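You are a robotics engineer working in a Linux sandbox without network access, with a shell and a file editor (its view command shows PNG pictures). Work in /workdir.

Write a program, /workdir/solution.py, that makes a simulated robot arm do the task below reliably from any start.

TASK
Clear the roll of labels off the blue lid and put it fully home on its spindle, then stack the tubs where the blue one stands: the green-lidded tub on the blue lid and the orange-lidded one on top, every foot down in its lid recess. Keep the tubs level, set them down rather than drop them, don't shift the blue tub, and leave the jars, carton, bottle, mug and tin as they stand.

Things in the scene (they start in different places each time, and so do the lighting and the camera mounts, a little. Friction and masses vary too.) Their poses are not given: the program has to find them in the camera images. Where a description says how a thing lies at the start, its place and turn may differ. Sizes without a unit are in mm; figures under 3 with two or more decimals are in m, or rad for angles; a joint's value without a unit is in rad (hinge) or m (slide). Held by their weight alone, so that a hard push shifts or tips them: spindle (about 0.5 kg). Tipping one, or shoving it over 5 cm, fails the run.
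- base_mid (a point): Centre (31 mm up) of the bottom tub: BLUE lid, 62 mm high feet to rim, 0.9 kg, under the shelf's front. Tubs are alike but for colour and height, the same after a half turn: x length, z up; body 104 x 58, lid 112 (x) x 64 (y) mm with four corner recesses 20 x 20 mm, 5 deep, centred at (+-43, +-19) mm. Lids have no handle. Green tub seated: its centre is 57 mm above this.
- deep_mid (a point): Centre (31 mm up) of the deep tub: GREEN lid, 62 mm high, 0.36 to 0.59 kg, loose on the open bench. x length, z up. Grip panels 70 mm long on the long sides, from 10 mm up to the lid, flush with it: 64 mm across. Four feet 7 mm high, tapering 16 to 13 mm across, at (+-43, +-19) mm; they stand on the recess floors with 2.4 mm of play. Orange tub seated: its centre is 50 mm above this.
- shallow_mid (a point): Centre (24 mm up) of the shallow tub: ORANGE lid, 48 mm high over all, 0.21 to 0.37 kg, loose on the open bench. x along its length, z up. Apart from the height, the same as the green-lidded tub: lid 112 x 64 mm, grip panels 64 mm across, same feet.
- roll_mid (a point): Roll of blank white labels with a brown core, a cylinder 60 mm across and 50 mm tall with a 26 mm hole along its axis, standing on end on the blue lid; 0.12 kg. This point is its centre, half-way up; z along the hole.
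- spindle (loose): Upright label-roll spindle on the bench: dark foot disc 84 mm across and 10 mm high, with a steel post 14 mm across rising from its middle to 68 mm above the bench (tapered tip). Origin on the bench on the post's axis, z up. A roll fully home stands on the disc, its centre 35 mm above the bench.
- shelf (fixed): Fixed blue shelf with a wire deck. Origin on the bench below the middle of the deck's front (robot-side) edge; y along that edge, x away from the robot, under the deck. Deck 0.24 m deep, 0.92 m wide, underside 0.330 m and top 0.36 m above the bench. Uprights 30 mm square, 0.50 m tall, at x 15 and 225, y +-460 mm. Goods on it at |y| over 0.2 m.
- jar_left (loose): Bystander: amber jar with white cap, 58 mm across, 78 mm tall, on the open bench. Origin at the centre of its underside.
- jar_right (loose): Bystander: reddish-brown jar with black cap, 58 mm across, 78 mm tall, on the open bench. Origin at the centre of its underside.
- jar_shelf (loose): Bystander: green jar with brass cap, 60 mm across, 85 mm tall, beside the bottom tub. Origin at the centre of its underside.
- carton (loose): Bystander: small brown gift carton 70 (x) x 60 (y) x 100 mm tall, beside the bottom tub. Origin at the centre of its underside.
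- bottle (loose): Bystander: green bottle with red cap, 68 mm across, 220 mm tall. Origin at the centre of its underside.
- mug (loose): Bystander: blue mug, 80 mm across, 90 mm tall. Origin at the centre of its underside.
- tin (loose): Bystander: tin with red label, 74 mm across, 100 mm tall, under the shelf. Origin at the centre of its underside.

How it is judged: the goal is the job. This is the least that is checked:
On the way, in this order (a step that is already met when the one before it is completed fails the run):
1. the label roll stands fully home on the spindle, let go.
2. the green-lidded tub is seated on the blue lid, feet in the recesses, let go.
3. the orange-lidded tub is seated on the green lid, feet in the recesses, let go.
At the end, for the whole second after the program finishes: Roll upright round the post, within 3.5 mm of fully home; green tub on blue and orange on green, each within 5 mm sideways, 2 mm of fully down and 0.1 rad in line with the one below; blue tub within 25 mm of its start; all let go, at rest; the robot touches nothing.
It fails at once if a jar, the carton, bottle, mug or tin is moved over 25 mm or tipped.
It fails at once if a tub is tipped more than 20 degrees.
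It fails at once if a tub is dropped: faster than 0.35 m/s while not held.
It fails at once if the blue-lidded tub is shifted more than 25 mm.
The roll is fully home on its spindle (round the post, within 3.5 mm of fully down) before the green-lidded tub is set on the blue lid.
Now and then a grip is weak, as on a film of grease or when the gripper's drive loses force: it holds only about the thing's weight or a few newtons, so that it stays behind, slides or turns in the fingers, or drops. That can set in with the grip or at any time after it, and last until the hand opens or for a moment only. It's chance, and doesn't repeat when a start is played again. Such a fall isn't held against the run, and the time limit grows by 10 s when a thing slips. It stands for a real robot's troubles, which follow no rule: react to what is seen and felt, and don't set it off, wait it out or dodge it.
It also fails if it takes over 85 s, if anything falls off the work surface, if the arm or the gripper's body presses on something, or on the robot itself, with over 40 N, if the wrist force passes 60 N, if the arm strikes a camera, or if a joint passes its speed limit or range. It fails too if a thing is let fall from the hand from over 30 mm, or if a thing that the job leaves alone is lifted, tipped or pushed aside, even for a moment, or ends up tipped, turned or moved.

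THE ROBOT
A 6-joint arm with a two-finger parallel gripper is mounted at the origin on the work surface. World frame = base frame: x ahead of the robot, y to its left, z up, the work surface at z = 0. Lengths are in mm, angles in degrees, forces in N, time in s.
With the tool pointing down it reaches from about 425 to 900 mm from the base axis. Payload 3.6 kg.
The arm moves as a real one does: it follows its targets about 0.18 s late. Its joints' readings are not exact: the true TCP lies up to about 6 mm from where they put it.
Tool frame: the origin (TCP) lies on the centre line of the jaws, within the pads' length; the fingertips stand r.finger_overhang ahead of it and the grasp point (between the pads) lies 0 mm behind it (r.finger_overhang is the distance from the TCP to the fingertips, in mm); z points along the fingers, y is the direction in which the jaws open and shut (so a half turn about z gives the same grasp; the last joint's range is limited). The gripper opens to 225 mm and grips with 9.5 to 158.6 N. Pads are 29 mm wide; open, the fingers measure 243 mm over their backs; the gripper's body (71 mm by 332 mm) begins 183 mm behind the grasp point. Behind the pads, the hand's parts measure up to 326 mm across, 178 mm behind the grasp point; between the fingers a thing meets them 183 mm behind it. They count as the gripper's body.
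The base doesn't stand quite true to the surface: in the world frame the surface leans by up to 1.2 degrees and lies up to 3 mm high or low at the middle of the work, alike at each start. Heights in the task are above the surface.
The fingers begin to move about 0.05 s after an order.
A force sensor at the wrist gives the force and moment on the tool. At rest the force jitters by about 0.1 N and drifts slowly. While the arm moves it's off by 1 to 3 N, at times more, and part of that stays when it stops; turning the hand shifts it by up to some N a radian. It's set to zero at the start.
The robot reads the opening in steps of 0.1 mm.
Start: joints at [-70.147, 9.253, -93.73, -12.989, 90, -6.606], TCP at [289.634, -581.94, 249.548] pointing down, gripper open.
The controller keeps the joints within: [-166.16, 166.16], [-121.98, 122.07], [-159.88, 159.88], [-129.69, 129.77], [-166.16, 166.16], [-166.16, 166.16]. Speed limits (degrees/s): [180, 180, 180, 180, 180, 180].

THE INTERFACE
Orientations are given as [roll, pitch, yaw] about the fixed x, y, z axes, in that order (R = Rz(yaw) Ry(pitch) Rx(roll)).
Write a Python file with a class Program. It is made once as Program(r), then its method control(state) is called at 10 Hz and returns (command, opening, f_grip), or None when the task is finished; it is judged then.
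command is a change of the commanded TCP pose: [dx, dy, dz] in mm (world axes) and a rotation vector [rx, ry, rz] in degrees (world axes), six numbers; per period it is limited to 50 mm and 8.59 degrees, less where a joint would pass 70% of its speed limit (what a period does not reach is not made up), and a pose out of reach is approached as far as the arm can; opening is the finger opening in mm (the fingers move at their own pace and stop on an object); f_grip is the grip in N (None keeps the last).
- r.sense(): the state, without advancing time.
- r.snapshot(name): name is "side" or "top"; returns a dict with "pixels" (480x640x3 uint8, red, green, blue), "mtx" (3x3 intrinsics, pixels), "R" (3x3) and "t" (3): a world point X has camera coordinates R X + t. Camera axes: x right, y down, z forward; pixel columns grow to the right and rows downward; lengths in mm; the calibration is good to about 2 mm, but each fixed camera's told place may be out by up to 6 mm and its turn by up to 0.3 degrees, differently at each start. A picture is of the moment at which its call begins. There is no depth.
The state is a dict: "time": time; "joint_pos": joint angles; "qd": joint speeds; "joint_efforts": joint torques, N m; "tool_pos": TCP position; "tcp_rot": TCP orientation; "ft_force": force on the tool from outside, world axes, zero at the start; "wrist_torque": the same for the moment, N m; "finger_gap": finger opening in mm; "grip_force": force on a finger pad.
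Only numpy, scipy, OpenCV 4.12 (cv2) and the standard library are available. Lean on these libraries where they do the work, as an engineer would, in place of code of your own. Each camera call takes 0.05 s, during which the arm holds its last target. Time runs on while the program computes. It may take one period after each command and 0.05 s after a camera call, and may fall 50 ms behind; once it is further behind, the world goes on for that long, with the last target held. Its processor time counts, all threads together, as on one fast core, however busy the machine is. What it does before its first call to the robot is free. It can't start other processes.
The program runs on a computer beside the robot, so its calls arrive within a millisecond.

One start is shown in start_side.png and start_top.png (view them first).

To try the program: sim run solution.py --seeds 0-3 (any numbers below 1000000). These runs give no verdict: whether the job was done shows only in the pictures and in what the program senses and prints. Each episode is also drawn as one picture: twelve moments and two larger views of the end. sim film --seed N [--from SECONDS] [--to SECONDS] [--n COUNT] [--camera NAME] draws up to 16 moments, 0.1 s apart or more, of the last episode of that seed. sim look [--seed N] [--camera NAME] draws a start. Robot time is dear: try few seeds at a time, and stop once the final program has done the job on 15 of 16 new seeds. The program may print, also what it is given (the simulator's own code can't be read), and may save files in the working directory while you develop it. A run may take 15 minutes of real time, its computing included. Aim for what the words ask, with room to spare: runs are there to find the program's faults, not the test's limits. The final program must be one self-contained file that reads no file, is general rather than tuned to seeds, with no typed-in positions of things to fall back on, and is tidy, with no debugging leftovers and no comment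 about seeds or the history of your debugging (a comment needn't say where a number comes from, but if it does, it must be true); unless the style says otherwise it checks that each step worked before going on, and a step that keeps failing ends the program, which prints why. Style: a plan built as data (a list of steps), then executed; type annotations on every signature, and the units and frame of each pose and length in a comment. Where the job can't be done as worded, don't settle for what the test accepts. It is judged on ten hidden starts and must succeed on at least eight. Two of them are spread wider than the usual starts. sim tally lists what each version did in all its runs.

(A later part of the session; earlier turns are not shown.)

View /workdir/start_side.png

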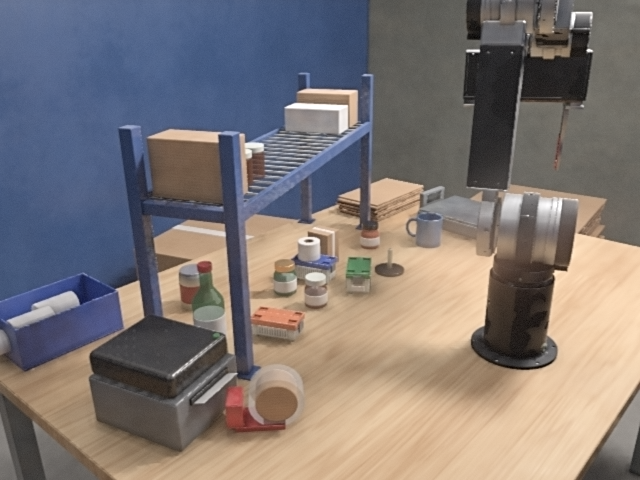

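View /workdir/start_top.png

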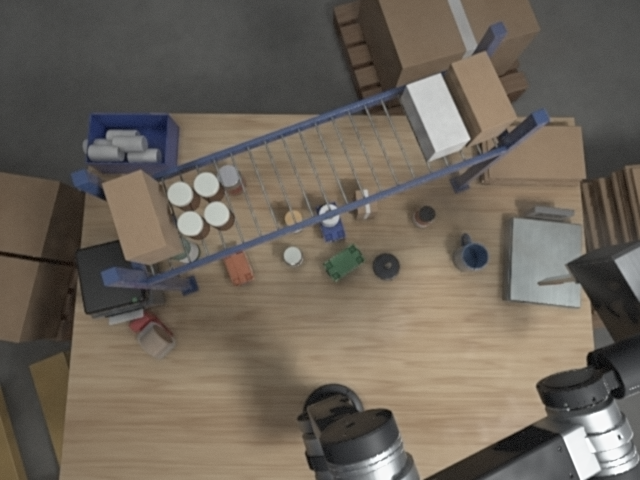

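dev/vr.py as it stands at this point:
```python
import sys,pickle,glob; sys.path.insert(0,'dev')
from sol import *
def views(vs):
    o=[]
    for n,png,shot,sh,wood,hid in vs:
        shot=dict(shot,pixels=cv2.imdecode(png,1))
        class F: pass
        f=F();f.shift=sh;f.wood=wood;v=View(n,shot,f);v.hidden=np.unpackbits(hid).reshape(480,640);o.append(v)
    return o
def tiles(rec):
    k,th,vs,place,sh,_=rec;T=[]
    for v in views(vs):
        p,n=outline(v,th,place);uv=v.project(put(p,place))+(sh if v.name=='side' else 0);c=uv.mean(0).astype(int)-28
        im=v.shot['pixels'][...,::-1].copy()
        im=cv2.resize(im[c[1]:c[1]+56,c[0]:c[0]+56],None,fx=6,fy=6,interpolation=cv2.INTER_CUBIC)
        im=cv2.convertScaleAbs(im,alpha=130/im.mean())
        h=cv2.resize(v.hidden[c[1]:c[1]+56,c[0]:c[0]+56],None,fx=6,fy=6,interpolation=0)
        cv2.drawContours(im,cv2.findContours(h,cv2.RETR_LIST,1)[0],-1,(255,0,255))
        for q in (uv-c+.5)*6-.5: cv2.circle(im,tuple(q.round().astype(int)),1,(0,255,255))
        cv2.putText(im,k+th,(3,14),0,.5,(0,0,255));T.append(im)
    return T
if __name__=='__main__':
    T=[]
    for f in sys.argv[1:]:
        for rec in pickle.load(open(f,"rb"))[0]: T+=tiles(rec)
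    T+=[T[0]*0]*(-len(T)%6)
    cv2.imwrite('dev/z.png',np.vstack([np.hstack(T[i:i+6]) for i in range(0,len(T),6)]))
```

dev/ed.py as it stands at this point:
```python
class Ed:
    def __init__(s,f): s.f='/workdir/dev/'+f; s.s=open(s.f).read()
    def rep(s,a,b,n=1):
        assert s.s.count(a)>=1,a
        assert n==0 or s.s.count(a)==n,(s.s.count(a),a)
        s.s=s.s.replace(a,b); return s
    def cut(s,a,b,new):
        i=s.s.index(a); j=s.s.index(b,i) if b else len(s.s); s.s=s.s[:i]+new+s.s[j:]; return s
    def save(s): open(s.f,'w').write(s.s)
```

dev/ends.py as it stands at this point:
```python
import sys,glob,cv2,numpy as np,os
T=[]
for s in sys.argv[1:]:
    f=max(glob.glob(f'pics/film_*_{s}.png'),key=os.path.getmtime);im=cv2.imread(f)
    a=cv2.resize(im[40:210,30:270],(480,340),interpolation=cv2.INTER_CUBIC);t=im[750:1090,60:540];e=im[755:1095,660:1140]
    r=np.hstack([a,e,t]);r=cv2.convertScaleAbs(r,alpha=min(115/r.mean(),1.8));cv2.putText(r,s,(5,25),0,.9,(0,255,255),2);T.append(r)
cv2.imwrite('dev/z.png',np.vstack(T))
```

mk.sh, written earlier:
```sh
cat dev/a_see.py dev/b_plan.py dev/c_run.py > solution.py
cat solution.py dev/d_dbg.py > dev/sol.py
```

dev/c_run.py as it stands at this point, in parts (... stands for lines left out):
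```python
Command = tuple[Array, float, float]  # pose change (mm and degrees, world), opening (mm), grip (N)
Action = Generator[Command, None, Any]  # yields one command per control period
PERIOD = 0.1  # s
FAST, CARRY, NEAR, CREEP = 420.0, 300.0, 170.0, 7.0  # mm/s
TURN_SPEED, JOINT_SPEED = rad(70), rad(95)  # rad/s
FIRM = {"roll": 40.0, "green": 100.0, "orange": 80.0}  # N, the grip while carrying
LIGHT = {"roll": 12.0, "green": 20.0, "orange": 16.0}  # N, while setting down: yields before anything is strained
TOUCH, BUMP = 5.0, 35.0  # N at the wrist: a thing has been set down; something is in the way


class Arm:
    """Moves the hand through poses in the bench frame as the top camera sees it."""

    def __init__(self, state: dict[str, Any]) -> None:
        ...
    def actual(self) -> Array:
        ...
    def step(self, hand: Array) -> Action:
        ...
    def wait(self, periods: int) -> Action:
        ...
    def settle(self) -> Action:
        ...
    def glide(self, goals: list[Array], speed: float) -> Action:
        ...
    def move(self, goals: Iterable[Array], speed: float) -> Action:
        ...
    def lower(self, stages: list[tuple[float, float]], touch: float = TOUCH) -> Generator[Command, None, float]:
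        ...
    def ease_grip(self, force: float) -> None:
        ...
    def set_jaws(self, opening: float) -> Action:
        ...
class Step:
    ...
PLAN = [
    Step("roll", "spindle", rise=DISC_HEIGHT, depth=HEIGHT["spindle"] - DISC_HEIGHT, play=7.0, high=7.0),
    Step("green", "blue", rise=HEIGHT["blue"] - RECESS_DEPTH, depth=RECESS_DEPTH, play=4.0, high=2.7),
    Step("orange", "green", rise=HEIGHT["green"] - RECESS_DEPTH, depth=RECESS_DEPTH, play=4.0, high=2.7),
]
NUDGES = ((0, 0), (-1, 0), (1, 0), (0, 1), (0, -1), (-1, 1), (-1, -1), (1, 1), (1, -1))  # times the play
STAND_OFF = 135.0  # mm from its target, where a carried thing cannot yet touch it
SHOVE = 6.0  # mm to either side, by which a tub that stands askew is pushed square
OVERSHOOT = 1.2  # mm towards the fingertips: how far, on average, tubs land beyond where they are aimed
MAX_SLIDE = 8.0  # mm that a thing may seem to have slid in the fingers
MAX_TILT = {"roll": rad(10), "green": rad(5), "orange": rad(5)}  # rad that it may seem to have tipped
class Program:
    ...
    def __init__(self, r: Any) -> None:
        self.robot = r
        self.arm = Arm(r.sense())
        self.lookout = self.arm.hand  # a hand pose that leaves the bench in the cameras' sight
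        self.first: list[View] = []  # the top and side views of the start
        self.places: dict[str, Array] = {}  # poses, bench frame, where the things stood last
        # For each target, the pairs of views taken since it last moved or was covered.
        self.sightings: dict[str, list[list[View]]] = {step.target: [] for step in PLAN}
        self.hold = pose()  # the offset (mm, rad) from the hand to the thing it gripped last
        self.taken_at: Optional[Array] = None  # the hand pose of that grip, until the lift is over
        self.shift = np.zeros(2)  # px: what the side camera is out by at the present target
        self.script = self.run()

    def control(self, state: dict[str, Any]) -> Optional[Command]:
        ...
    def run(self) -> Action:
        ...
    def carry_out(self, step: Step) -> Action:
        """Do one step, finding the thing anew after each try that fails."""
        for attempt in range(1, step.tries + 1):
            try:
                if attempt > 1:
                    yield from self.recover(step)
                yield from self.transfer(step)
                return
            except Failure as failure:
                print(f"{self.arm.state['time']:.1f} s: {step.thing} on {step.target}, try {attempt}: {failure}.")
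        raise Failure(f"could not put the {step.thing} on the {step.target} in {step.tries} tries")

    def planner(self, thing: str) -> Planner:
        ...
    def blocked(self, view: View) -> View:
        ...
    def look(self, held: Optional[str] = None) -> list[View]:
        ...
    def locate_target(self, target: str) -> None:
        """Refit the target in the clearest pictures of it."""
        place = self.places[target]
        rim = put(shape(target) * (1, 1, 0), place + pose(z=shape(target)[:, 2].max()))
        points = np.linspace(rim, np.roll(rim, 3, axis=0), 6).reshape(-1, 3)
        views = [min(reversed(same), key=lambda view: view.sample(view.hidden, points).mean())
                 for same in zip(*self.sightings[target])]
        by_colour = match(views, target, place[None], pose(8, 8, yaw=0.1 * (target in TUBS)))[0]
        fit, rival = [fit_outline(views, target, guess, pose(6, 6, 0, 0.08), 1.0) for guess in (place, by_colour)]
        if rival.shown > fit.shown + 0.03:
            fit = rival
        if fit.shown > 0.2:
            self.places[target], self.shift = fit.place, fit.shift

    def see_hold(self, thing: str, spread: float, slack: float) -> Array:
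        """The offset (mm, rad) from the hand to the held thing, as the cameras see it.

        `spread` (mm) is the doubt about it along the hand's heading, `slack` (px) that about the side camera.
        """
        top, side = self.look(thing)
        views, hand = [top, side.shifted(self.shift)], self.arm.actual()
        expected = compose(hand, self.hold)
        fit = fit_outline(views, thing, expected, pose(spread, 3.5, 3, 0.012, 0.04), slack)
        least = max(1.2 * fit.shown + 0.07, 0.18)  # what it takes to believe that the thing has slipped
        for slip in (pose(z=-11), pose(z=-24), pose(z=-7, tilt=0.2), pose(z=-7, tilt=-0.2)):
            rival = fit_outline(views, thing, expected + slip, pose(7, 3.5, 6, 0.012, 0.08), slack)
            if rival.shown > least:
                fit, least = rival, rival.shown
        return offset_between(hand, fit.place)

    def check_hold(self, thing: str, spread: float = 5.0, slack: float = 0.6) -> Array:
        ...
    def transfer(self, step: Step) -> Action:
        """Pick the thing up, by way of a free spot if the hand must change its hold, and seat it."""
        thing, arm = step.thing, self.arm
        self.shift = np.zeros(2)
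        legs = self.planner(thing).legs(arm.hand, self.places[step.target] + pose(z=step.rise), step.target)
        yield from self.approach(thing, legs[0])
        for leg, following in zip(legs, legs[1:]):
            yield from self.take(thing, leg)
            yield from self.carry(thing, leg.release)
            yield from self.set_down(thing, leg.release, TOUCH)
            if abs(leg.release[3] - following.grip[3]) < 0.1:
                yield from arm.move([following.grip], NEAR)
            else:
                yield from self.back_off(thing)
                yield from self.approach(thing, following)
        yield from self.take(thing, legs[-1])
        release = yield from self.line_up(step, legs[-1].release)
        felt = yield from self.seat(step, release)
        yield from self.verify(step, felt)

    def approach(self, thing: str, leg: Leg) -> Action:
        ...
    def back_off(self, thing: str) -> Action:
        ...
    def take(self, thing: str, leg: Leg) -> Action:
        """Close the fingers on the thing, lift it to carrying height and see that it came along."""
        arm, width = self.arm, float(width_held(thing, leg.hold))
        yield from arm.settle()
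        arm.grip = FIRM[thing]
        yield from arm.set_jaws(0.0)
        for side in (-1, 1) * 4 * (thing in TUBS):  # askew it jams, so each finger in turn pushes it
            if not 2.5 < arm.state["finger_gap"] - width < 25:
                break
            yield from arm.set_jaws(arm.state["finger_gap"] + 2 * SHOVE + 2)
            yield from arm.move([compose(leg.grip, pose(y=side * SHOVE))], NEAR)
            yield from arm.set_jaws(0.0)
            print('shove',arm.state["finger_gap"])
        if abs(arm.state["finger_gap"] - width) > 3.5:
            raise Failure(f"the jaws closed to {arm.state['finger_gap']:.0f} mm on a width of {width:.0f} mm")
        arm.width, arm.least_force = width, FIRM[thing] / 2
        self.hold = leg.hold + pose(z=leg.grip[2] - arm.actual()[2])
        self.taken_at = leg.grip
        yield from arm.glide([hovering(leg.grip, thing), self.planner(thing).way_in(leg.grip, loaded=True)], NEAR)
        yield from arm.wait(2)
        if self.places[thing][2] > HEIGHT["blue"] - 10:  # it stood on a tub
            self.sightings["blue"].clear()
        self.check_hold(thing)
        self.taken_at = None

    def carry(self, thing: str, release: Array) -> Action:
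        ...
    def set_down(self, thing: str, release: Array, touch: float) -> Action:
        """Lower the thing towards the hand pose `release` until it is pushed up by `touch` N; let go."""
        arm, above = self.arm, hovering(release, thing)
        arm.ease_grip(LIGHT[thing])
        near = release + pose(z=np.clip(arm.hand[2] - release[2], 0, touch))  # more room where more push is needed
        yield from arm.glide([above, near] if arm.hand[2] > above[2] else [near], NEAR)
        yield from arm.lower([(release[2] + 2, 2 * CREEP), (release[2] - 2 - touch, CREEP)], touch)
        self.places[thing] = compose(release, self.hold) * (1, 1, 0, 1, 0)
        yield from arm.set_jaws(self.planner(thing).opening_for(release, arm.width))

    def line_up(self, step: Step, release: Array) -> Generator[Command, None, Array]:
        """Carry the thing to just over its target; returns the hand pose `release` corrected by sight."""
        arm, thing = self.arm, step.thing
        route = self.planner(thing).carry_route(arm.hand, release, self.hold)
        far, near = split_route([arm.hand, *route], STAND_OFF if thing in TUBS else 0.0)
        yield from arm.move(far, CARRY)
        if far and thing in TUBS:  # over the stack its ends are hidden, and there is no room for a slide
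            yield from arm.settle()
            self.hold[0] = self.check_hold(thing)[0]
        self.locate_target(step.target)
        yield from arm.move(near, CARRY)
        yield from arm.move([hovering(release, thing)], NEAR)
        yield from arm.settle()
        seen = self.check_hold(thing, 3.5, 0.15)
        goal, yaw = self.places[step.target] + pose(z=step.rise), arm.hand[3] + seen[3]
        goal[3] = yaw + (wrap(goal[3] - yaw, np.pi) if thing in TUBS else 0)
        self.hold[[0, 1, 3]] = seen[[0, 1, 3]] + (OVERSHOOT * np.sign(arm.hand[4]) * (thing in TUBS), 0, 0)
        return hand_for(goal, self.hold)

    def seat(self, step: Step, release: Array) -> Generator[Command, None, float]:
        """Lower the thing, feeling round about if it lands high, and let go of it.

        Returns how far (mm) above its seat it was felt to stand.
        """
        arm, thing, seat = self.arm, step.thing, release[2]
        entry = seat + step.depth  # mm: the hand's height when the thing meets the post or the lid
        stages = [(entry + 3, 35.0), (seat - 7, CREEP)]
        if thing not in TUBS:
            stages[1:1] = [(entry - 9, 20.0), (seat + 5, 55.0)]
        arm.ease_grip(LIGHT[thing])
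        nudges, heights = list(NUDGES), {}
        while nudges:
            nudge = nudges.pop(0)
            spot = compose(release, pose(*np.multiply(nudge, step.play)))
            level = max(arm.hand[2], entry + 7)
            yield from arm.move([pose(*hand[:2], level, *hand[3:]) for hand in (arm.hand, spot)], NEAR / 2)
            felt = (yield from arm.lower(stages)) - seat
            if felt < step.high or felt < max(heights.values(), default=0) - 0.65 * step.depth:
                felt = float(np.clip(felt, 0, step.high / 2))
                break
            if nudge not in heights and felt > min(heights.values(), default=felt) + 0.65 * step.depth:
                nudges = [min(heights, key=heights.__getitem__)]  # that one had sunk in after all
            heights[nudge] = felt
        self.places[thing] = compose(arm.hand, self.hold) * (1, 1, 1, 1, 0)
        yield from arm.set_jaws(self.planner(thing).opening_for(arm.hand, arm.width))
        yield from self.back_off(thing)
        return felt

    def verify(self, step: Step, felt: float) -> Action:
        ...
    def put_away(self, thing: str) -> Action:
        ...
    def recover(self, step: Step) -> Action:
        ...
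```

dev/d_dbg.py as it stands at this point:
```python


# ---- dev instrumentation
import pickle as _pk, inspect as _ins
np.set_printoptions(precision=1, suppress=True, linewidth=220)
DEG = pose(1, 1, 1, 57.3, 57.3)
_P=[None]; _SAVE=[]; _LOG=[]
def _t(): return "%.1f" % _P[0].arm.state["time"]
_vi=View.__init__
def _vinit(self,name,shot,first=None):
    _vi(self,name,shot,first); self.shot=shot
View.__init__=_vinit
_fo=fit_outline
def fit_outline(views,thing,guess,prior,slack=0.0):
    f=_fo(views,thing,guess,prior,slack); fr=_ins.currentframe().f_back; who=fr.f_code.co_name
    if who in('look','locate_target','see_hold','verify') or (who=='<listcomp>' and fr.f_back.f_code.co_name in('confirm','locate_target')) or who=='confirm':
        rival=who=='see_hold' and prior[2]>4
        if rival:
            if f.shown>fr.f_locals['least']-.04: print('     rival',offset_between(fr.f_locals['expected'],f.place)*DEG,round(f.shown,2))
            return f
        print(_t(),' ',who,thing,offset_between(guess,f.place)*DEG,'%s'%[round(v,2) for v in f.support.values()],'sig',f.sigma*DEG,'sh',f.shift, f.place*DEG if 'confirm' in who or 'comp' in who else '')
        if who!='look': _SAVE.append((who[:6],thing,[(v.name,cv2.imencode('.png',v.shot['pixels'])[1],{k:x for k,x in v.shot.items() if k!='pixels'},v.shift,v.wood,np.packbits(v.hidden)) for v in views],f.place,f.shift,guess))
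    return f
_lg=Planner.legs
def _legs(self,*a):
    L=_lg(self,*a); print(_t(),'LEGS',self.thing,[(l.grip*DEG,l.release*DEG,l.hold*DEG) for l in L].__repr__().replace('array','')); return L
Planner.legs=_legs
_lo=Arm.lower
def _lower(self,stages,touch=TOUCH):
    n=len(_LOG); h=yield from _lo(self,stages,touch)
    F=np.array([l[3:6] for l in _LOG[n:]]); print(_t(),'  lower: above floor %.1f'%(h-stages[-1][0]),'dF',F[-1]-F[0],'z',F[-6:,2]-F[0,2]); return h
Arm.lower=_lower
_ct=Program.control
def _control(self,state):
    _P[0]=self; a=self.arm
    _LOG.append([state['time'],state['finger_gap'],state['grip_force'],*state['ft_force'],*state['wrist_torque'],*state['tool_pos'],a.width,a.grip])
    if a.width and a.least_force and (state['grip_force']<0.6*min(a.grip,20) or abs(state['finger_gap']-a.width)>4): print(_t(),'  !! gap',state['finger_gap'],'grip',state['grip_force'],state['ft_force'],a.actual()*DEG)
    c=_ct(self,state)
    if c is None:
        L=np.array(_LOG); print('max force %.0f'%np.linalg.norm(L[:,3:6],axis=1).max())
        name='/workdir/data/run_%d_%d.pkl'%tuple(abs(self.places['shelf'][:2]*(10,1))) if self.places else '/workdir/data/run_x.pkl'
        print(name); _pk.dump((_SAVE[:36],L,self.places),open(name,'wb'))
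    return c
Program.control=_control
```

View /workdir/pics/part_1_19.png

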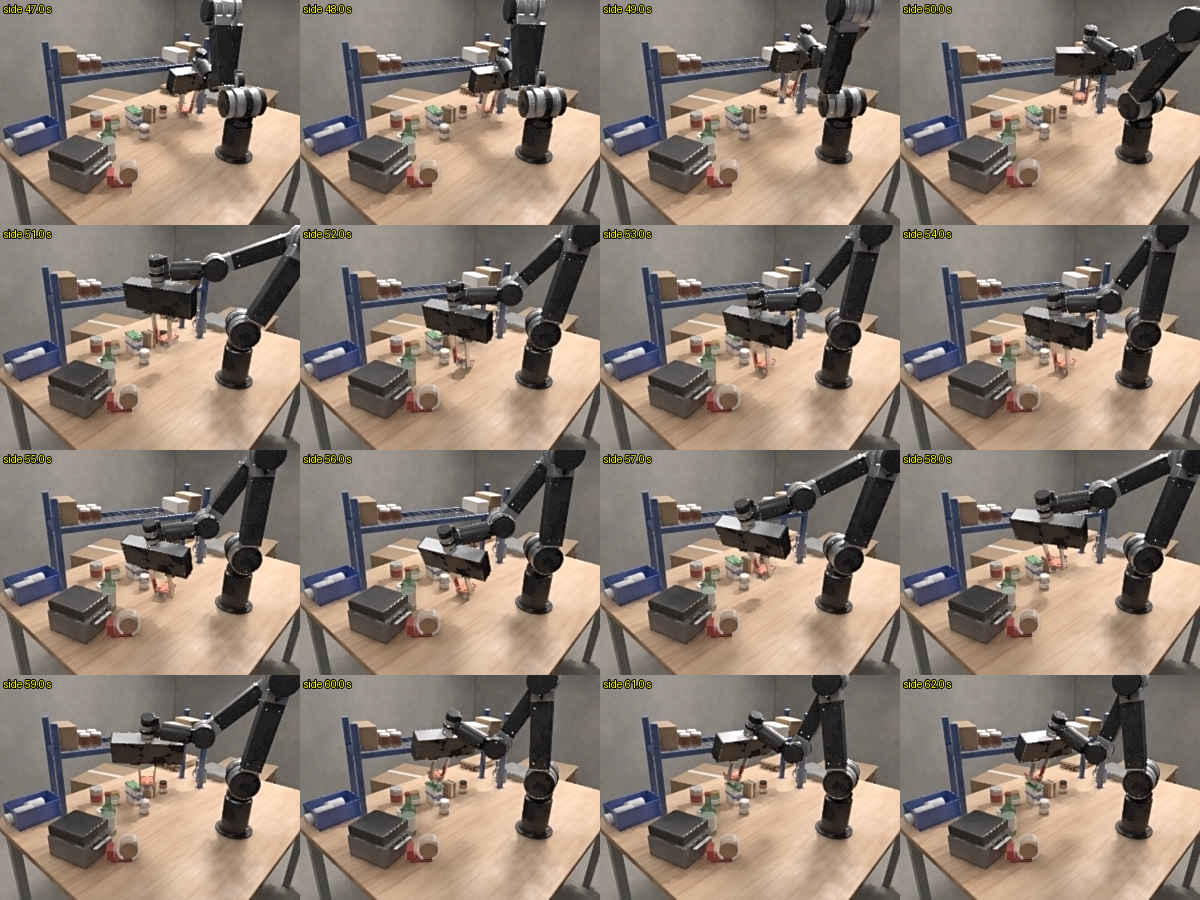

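```bash
cd /workdir; cut -c1-200 dev/log_19.txt | sed -n '14,26p'; python3 dev/vr.py data/run_5540_105.pkl
```

View /workdir/dev/z.png

```text
    15.5 LEGS green [(([466.9,  50.4,  32. , -80. ,  54. ]), ([349. ,  85.9,  32. , -80. ,  54. ]), ([  6.,   0., -32.,   0., -54.])), (([350.5,  77. ,  32. , -80. ,  31.5]), ([589.8, 136.8,  89. , -1
    17.6   look hand [-0.4  0.9  0.   0.1 -0. ] [0.34] sig [0.5 0.8 0.  0.2 0. ] sh [0. 0.] 
    21.1   see_hold green [ 1.2  1.7 -0.6 -0.1  0. ] [0.43, 0.03] sig [2.1 0.6 2.  0.6 1.8] sh [-0.   0.1] 
    24.6   lower: above floor 7.2 dF [-4.1  0.7 19.9] z [ 1.   1.1  0.8  1.7 16.2 19.9]
    27.8   see_hold green [ 1.1  1.2  0.  -0.1 -0.8] [0.37, 0.45] sig [0.9 0.6 1.4 0.6 0.6] sh [-0.  -0.1] 
    29.2   see_hold green [ 0.4  2.2  0.2  0.3 -0.7] [0.38, 0.23] sig [0.9 0.6 1.4 0.5 0.6] sh [ 0.3 -0. ] 
    29.2   locate_target blue [ 0.5  0.9  0.   3.3 -0. ] [0.38, 0.42] sig [0.7 0.5 0.  1.  0. ] sh [ 0.9 -0.2] 
    29.2   locate_target blue [-0.2  0.7  0.   2.8 -0. ] [0.43, 0.23] sig [0.8 0.5 0.  1.  0. ] sh [ 1.2 -0.2] 
    31.5   see_hold green [ 0.8  0.9 -1.9 -0.  -1.4] [0.1, 0.28] sig [1.2 1.4 1.2 0.6 0.8] sh [-0.  0.] 
    33.5   lower: above floor 12.8 dF [-2.5  0.5  8.9] z [-0.2  0.1  1.5  4.5  8.5  8.9]
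    36.3   lower: above floor 8.6 dF [-3.5 -2.2 11.2] z [ 0.7  1.8  0.2  0.5  6.1 11.2]
    37.8   look hand [2.2 0.8 0.  0.3 0. ] [0.86] sig [0.1 0.3 0.  0.1 0. ] sh [0. 0.] 
    37.8   verify green [-3.6  1.6  0.6 -0.6 -0.7] [0.55, 0.68] sig [1.1 0.4 0.7 0.8 0.6] sh [0.1 0. ]
```

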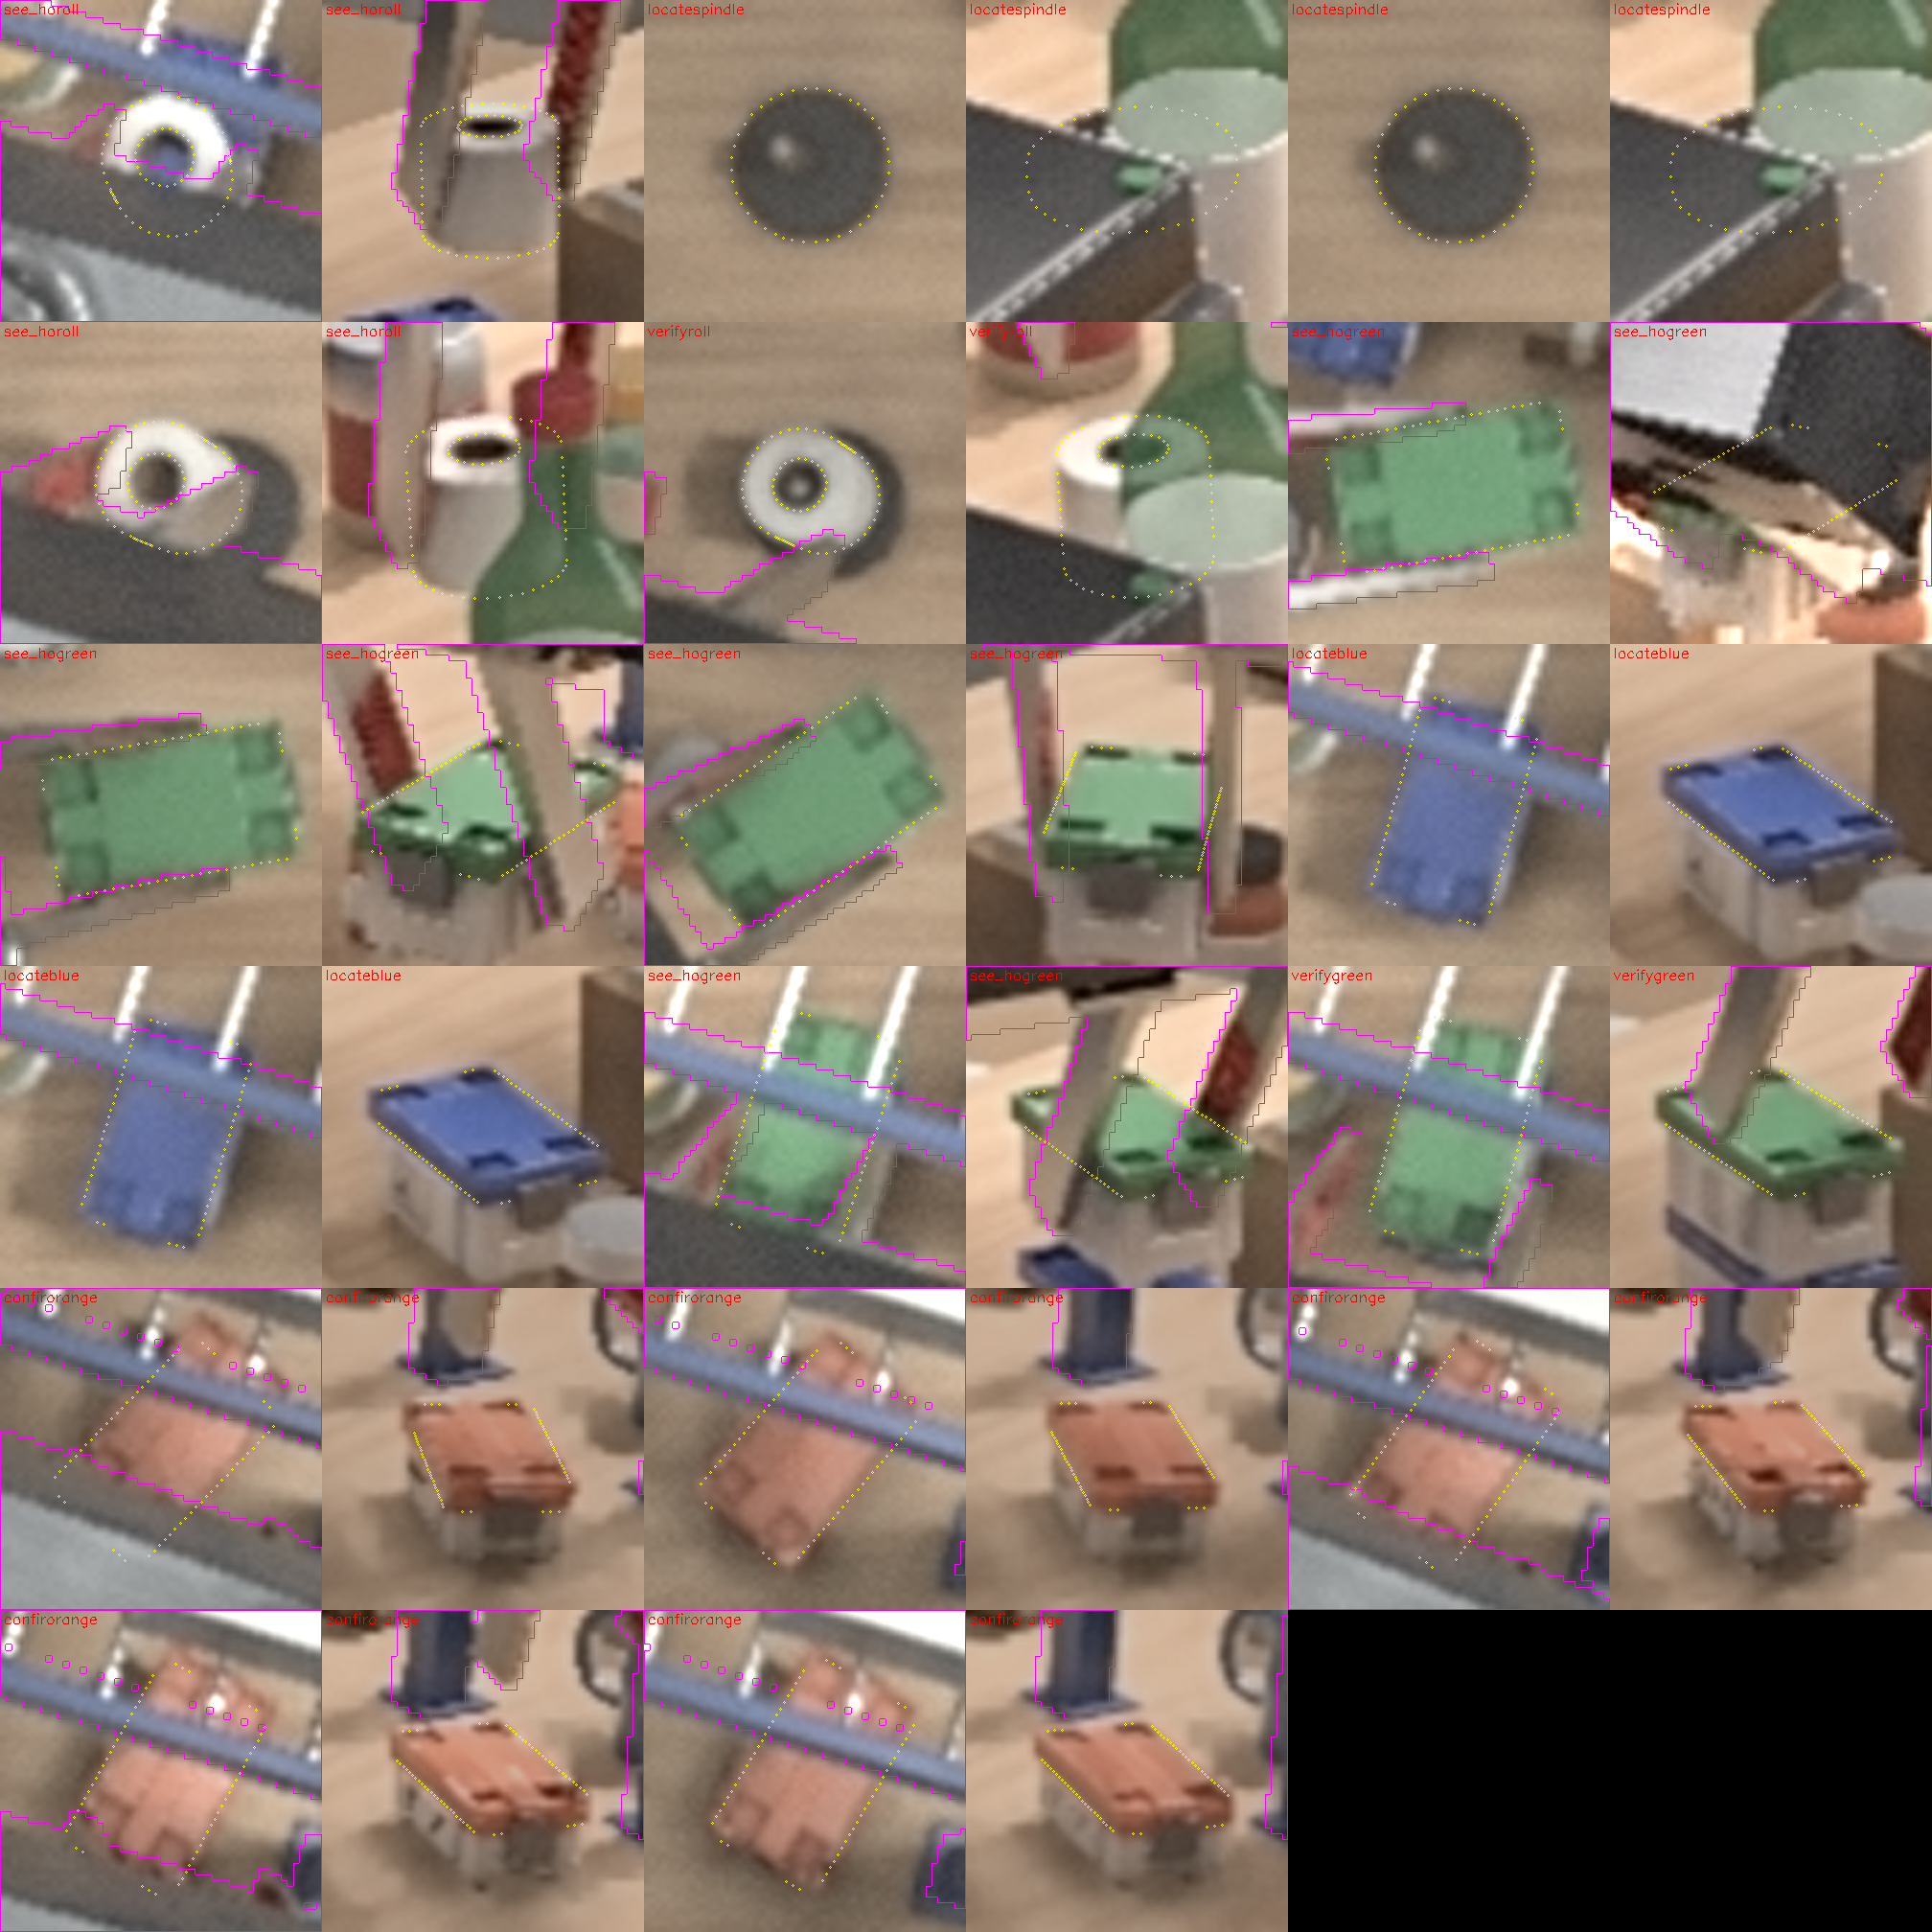

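```bash
cd /workdir; python3 - <<'E'
import sys; sys.path.insert(0,'/workdir/dev')
from ed import Ed
e=Ed('c_run.py')
e.rep("""            print('shove',arm.state["finger_gap"])\n""","")
e.cut("NUDGES = ","STAND_OFF",'''# Where to feel for a seat, in multiples of the play along and across; the patterns are used in turn.
PATTERNS = (((0, 0), (-1, 0), (1, 0), (0, 1), (0, -1)), ((0, 0), (-1, 1), (-1, -1), (1, 1), (1, -1)))
''')
e.rep("        nudges, heights = list(NUDGES), {}\n","        nudges, heights = list(PATTERNS[self.misses % len(PATTERNS)]), {}\n")
e.rep("            heights[nudge] = felt\n","            heights[nudge] = felt\n        else:\n            self.misses += 1\n")
e.rep("""        self.script = self.run()""","""        self.misses = 0  # how often the present step's seat was felt for in vain
        self.script = self.run()""")
e.rep("        self.shift = np.zeros(2)\n        legs","        legs")
e.rep("""        for attempt in range(1, step.tries + 1):
""","""        self.shift, self.misses = np.zeros(2), 0
        for attempt in range(1, step.tries + 1):
""")
e.rep("        if fit.shown > 0.2:\n            self.places[target]",'        if fit.support["top"] > 0.2:\n            self.places[target]')
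e.rep("""        least = max(""","""        for shove in (pose(x=-13), pose(x=13)):  # it may not have stood just where it was thought to
            rival = fit_outline(views, thing, compose(expected, shove), pose(spread, 3.5, 3, 0.012, 0.04), slack)
            if rival.shown > fit.shown + 0.05:
                fit = rival
        least = max(""")
e.rep("""        self.check_hold(thing)
        self.taken_at = None""","""        self.hold[0] = self.check_hold(thing)[0]
        self.taken_at = None""")
e.rep("""            if abs(leg.release[3] - following.grip[3]) < 0.1:
""","""            astray = pose(*self.places[thing][:2] - compose(leg.release, leg.hold)[:2])
            following.grip[:] += astray
            if abs(leg.release[3] - following.grip[3]) < 0.1:
""")
e.rep("""        return hand_for(goal, self.hold)
""","""        release = hand_for(goal, self.hold)
        if self.planner(thing).room(np.array([release, hovering(release, thing)])).min() < 1:
            raise Failure("held as it is, the hand has no room to seat it")
        return release
""")
e.rep("arm.ease_grip(LIGHT[thing])","arm.ease_grip(LIGHT[thing] + PER_LEVER * abs(self.hold[0]))",2)
e.rep("TOUCH, BUMP =","PER_LEVER = 0.4  # N more of it for each mm that a thing is held off its middle\nTOUCH, BUMP =")
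e.save()
e=Ed('d_dbg.py')
e.rep("        if rival:\n","        if who=='see_hold' and 'shove' in fr.f_locals and not rival:\n            if f.shown>fr.f_locals['fit'].shown+.02: print('     xrival',offset_between(fr.f_locals['expected'],f.place)*DEG,round(f.shown,2))\n            return f\n        if rival:\n")
e.rep("    if c is None:","    if c is None or 84<state['time']<84.15:")
e.save()
E
sh dev/mk.sh; cat > dev/go.sh <<'E'
sim run dev/sol.py --seeds $1 > dev/log.txt; cat dev/log.txt >> dev/all_logs.txt
cut -c1-${2:-130} dev/log.txt | grep -v -E 'look hand|drawn|^[0-9]+ run|printed|LEGS|locate_target|Done|max force| is on '
E
sh dev/go.sh 10,11,13,14; python3 dev/ends.py 10 11 13 14
```

View /workdir/dev/z.png

```text
seed 10: ran (71.22 s, 1.92 s of it while the program computed)
  peaks (forces smoothed over 0.04 s; joint_speed as a share of its limit): {'wrist_N': 12.17, 'joint_speed': 0.51}
    5.8   see_hold roll [-0.2  2.1  1.7 -0.   0.5] [0.26, 0.32] sig [1.4 0.7 1.7 0.7 1.7] sh [-0.1 -0.3] 
    8.2   see_hold roll [-2.2  1.5  0.4  0.  -0. ] [0.51, 0.64] sig [0.7 0.5 0.6 0.7 0.8] sh [-0.1 -0. ] 
    11.5   lower: above floor 8.6 dF [-3.8 -1.2 11.8] z [-0.1 -0.1 -0.  -0.4  7.7 11.8]
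    13.3   verify roll [ 1.8  0.4  1.5 -0.   0.4] [0.92, 0.8] sig [0.5 0.3 0.6 2.9 0.7] sh [-0.1 -0. ] 
    17.5 s: green on blue, try 1: the grip has gone weak.
    17.5   see_hold green [-0.  -1.5 -3.1 -0.2  1. ] [0.13, 0.5] sig [2.7 0.8 1.8 0.6 0.7] sh [0.2 0.4] 
    19.6   lower: above floor 13.6 dF [-4.4 -1.7 14.9] z [ 0.2 -0.1  0.4  4.8 11.4 14.9]
    21.2   confirm green [-4.8 -6.1 -0.   1.2  0. ] [0.2, 0.97] sig [3.4 0.7 0.  0.7 0. ] sh [-0.   0.2] [567.2 230.2  -0.   97.4 
    24.3   confirm green [-0.2  1.4 -0.   6.3  0. ] [0.18, 0.2] sig [7.9 2.5 0.  3.2 0. ] sh [0.8 2. ] [566.3 159.   10.  -92.   -
    24.3   confirm green [ 1.2  2.4 -0.   1.2 -0. ] [0.83, 0.97] sig [0.6 0.3 0.  0.5 0. ] sh [0.1 0. ] [566.5 231.6  -0.  -82.8  
    30.9   see_hold green [ 2.6  0.7  0.9 -0.   0.5] [0.18, 0.45] sig [1.3 0.7 1.5 0.6 0.6] sh [ 0.1 -0.1] 
         xrival [-3.3  0.2 -0.5 -0.3  0.2] 0.34
    34.3   lower: above floor 7.7 dF [-3.2 -1.8 16.2] z [ 1.5  1.7  1.8  2.  12.7 16.2]
    41.4   see_hold green [ 0.3  1.6  1.5 -0.  -0.1] [0.37, 0.4] sig [1.  0.6 1.4 0.6 0.6] sh [ 0.2 -0.1] 
    43.1   see_hold green [-0.  -0.3  1.  -0.   0.3] [0.27, 0.53] sig [1.  0.7 1.5 0.6 0.6] sh [-0.4 -0.2] 
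    45.2   see_hold green [ 1.6 -0.9 -2.  -0.  -0.6] [0.08, 0.38] sig [1.9 1.  0.9 0.7 0.8] sh [-0.  0.] 
    48.1   lower: above floor 6.8 dF [-4.  -0.1 13.5] z [ 2.1  2.3  2.5  3.5 10.7 13.5]
    49.6   verify green [-0.5  0.8 -2.4 -0.7 -0.1] [0.55, 0.77] sig [1.5 0.4 0.7 0.7 0.5] sh [0. 0.] 
    55.5   see_hold orange [-1.1  6.4  0.4 -0.1 -0.2] [0.1, 0.15] sig [3.  1.  1.8 0.7 1.2] sh [ 0.1 -0.3] 
         xrival [-9.7  6.7  0.6 -0.1 -0.5] 0.15
    58.6   lower: above floor 7.7 dF [-3.6  1.8 15.7] z [ 1.7  1.8  1.7  1.8 11.3 15.7]
    62.1   see_hold orange [ 4.   6.6  0.6  0.2 -0. ] [0.35, 0.13] sig [1.3 0.9 1.8 0.6 1.4] sh [-0.1 -0.3] 
    63.9   see_hold orange [ 1.2  4.5 -0.6  0.1 -0.2] [0.22, 0.18] sig [1.1 0.8 1.7 0.7 0.9] sh [-0.1 -0.1] 
    65.8   see_hold orange [ 0.6  4.9 -0.2  0.1  0.5] [0.05, 0.33] sig [1.7 1.2 0.8 0.7 0.7] sh [-0. -0.] 
    68.4   lower: above floor 7.0 dF [-2.9  0.2  9. ] z [ 0.  -0.   0.   2.1  6.8  9. ]
    69.9   verify orange [-1.1 -0.5 -0.3 -0.2  0.4] [0.45, 0.67] sig [0.9 0.4 0.6 0.8 0.6] sh [ 0. -0.] 
    /workdir/data/run_6471_22.pkl
seed 11: ran (49.43 s, 1.43 s of it while the program computed)
  peaks (forces smoothed over 0.04 s; joint_speed as a share of its limit): {'wrist_N': 19.97, 'joint_speed': 0.47}
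    6.2   see_hold roll [-0.5  0.2  0.3  0.  -0.1] [0.21, 0.23] sig [1.4 0.6 1.6 0.7 1.5] sh [-0.6 -0.1] 
    9.5   see_hold roll [ 1.7 -0.3  1.2  0.   1.2] [0.25, 0.19] sig [1.2 0.9 1.  0.7 1.4] sh [-0. -0.] 
    12.6   lower: above floor 7.3 dF [-0.8  2.9 11.5] z [ 1.   0.9  0.7  0.8  8.7 11.5]
    14.4   verify roll [-2.  -0.9  0.1  0.5 -0.1] [0.9, 0.93] sig [0.6 0.5 0.7 2.8 0.8] sh [-0.2  0. ] 
    19.7   see_hold green [-1.1  1.1 -0.3  0.1 -0.4] [0.33, 0.38] sig [1.2 0.7 1.5 0.6 0.9] sh [-0. -0.] 
    21.1   see_hold green [-1.1  0.9  0.  -0.  -0.7] [0.28, 0.55] sig [1.1 0.9 1.5 0.6 0.7] sh [-0.4 -0.1] 
    23.5   see_hold green [ 0.1  3.1 -2.5  0.2 -0.6] [0.2, 0.42] sig [2.2 0.6 0.8 0.6 0.7] sh [-0.  0.] 
    26.3   lower: above floor 7.4 dF [-3.8 -0.4 12.1] z [ 0.5  0.5  0.5  4.8 10.8 12.1]
    27.7   verify green [-0.8 -0.1 -2.2 -0.6 -0.5] [0.57, 0.78] sig [2.1 0.3 0.7 0.8 0.6] sh [0. 0.] 
    33.1   see_hold orange [-0.  -0.1 -0.5  0.1 -0.7] [0.0, 0.33] sig [3.8 2.1 2.  0.6 0.8] sh [-0.   0.1] 
    36.5   lower: above floor 7.7 dF [-4.5 -4.3 23.3] z [ 1.7  1.9  1.8  1.6 18.5 23.3]
    40.1   see_hold orange [ 1.1 -0.9  0.5  0.1 -0.6] [0.28, 0.23] sig [1.3 0.8 1.3 0.6 0.8] sh [-0.7 -0.1] 
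    42.3   see_hold orange [-0.3  0.9 -0.7  0.  -0.3] [0.27, 0.28] sig [1.2 0.7 1.5 0.6 0.7] sh [-0.1  0. ] 
    43.9   see_hold orange [ 0.3  1.3  0.1 -0.1  0.2] [0.1, 0.45] sig [1.1 1.  0.8 0.6 0.6] sh [-0. -0.] 
    46.6   lower: above floor 7.8 dF [-2.8 -0.5  9.7] z [-0.3 -0.2 -0.3  2.5  7.2  9.7]
    48.1   verify orange [ 1.5 -0.1  0.4  0.2  0.4] [0.67, 0.95] sig [0.9 0.3 0.6 0.7 0.5] sh [-0. -0.] 
    /workdir/data/run_6294_10.pkl
seed 13: stopped at 19.86 s: the arm or the gripper's body pressed on something with over 40 N (gripper body/arm wrist3 on shelf_c
  peaks (forces smoothed over 0.04 s; joint_speed as a share of its limit): {'wrist_N': 57.97, 'joint_speed': 0.44}
    6.2   see_hold roll [-2.2  2.3  0.6 -0.   0.3] [0.23, 0.1] sig [1.8 0.5 1.6 0.7 1.9] sh [ 0.1 -0.1] 
    8.5   see_hold roll [ 0.1  2.9  2.3  0.  -1. ] [0.48, 0.13] sig [1.4 0.4 1.  0.7 1.8] sh [ 0. -0.] 
    12.5   lower: above floor 7.5 dF [-3.9 -1.6 11.9] z [-0.2 -0.1  0.2  4.  10.2 11.9]
    14.5   verify roll [ 0.3 -0.1  1.3 -0.1 -1.1] [0.76, 0.76] sig [0.7 0.4 0.5 2.8 0.8] sh [0.1 0. ] 
seed 14: ran (60.83 s, 1.83 s of it while the program computed)
  peaks (forces smoothed over 0.04 s; joint_speed as a share of its limit): {'wrist_N': 14.12, 'joint_speed': 0.51}
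    6.2   see_hold roll [-0.7 -0.1  1.4  0.   0.1] [0.27, 0.12] sig [1.7 0.6 1.7 0.7 2. ] sh [-0.1 -0.2] 
    9.8   see_hold roll [ 0.3 -3.2  0.9 -0.  -0.2] [0.39, 0.01] sig [0.8 0.6 1.6 0.7 1.1] sh [-0. -0.] 
    13.9   lower: above floor 5.6 dF [-4.1 -2.9 14.9] z [ 0.4  0.4  0.3  0.5 11.8 14.9]
    15.6   verify roll [ 1.8  0.6 -1.8  0.2  0.3] [0.94, 0.24] sig [0.5 0.4 0.8 2.8 0.7] sh [-0. -0.] 
    24.1   see_hold green [ 3.8 -0.3 -0.1  0.   0.4] [0.17, 0.3] sig [1.1 1.4 1.7 0.6 0.8] sh [ 0.  -0.1] 
    26.5   see_hold green [-0.5 -0.4  1.2  0.1  2.1] [0.23, 0.22] sig [1.4 0.7 1.7 0.6 0.8] sh [-0.1 -0.1] 
    28.9   see_hold green [-0.8  1.1 -2.8  0.  -0.2] [0.12, 0.32] sig [2.2 0.9 0.9 0.7 0.9] sh [0. 0.] 
    31.6   lower: above floor 8.7 dF [-4.2  2.4 10.3] z [ 1.8  1.7  1.2  1.2  7.2 10.3]
    33.0   verify green [-4.6  0.4 -0.9  0.7  0.1] [0.27, 0.72] sig [1.5 0.5 0.6 0.9 0.5] sh [0. 0.] 
    38.5   see_hold orange [-1.1 -2.6  1.  -0.2  0.2] [0.22, 0.15] sig [1.  0.8 1.6 0.6 0.6] sh [-0.  -0.2] 
    42.6   lower: above floor 7.3 dF [-3.8  1.2 16.2] z [ 1.6  1.5  1.6  5.7 14.1 16.2]
    46.0   see_hold orange [ 0.9 -2.4  1.3 -0.1 -0.4] [0.38, 0.32] sig [1.4 0.7 1.8 0.6 1.7] sh [ 0.1 -0.1] 
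    47.4   see_hold orange [ 3.2 -1.6  1.  -0.   0.5] [0.22, 0.37] sig [1.2 0.7 1.7 0.6 0.8] sh [ 0.1 -0. ] 
    49.2   see_hold orange [-3.1  3.1 -1.1  0.2 -0.9] [0.13, 0.25] sig [1.5 1.  0.8 0.7 0.8] sh [0. 0.] 
    51.1   lower: above floor 11.6 dF [-1.3  0.7  9.1] z [-0.1  0.   0.6  3.5  7.9  9.1]
    53.0   lower: above floor 14.4 dF [-2.6 -0.9  9.1] z [0.5 0.1 0.2 0.8 6.4 9.1]
    55.5   lower: above floor 11.6 dF [-3.2  1.9  9.9] z [1.5 0.5 0.3 3.9 8.9 9.9]
    58.0   lower: above floor 9.9 dF [-2.9  0.4  8.4] z [-0.5 -0.2 -0.1  2.5  5.8  8.4]
    59.5   verify orange [-1.2  0.2 -0.8  1.7  0.2] [0.3, 0.63] sig [0.9 0.5 0.6 0.8 0.6] sh [0. 0.] 
    /workdir/data/run_6500_14.pkl
```

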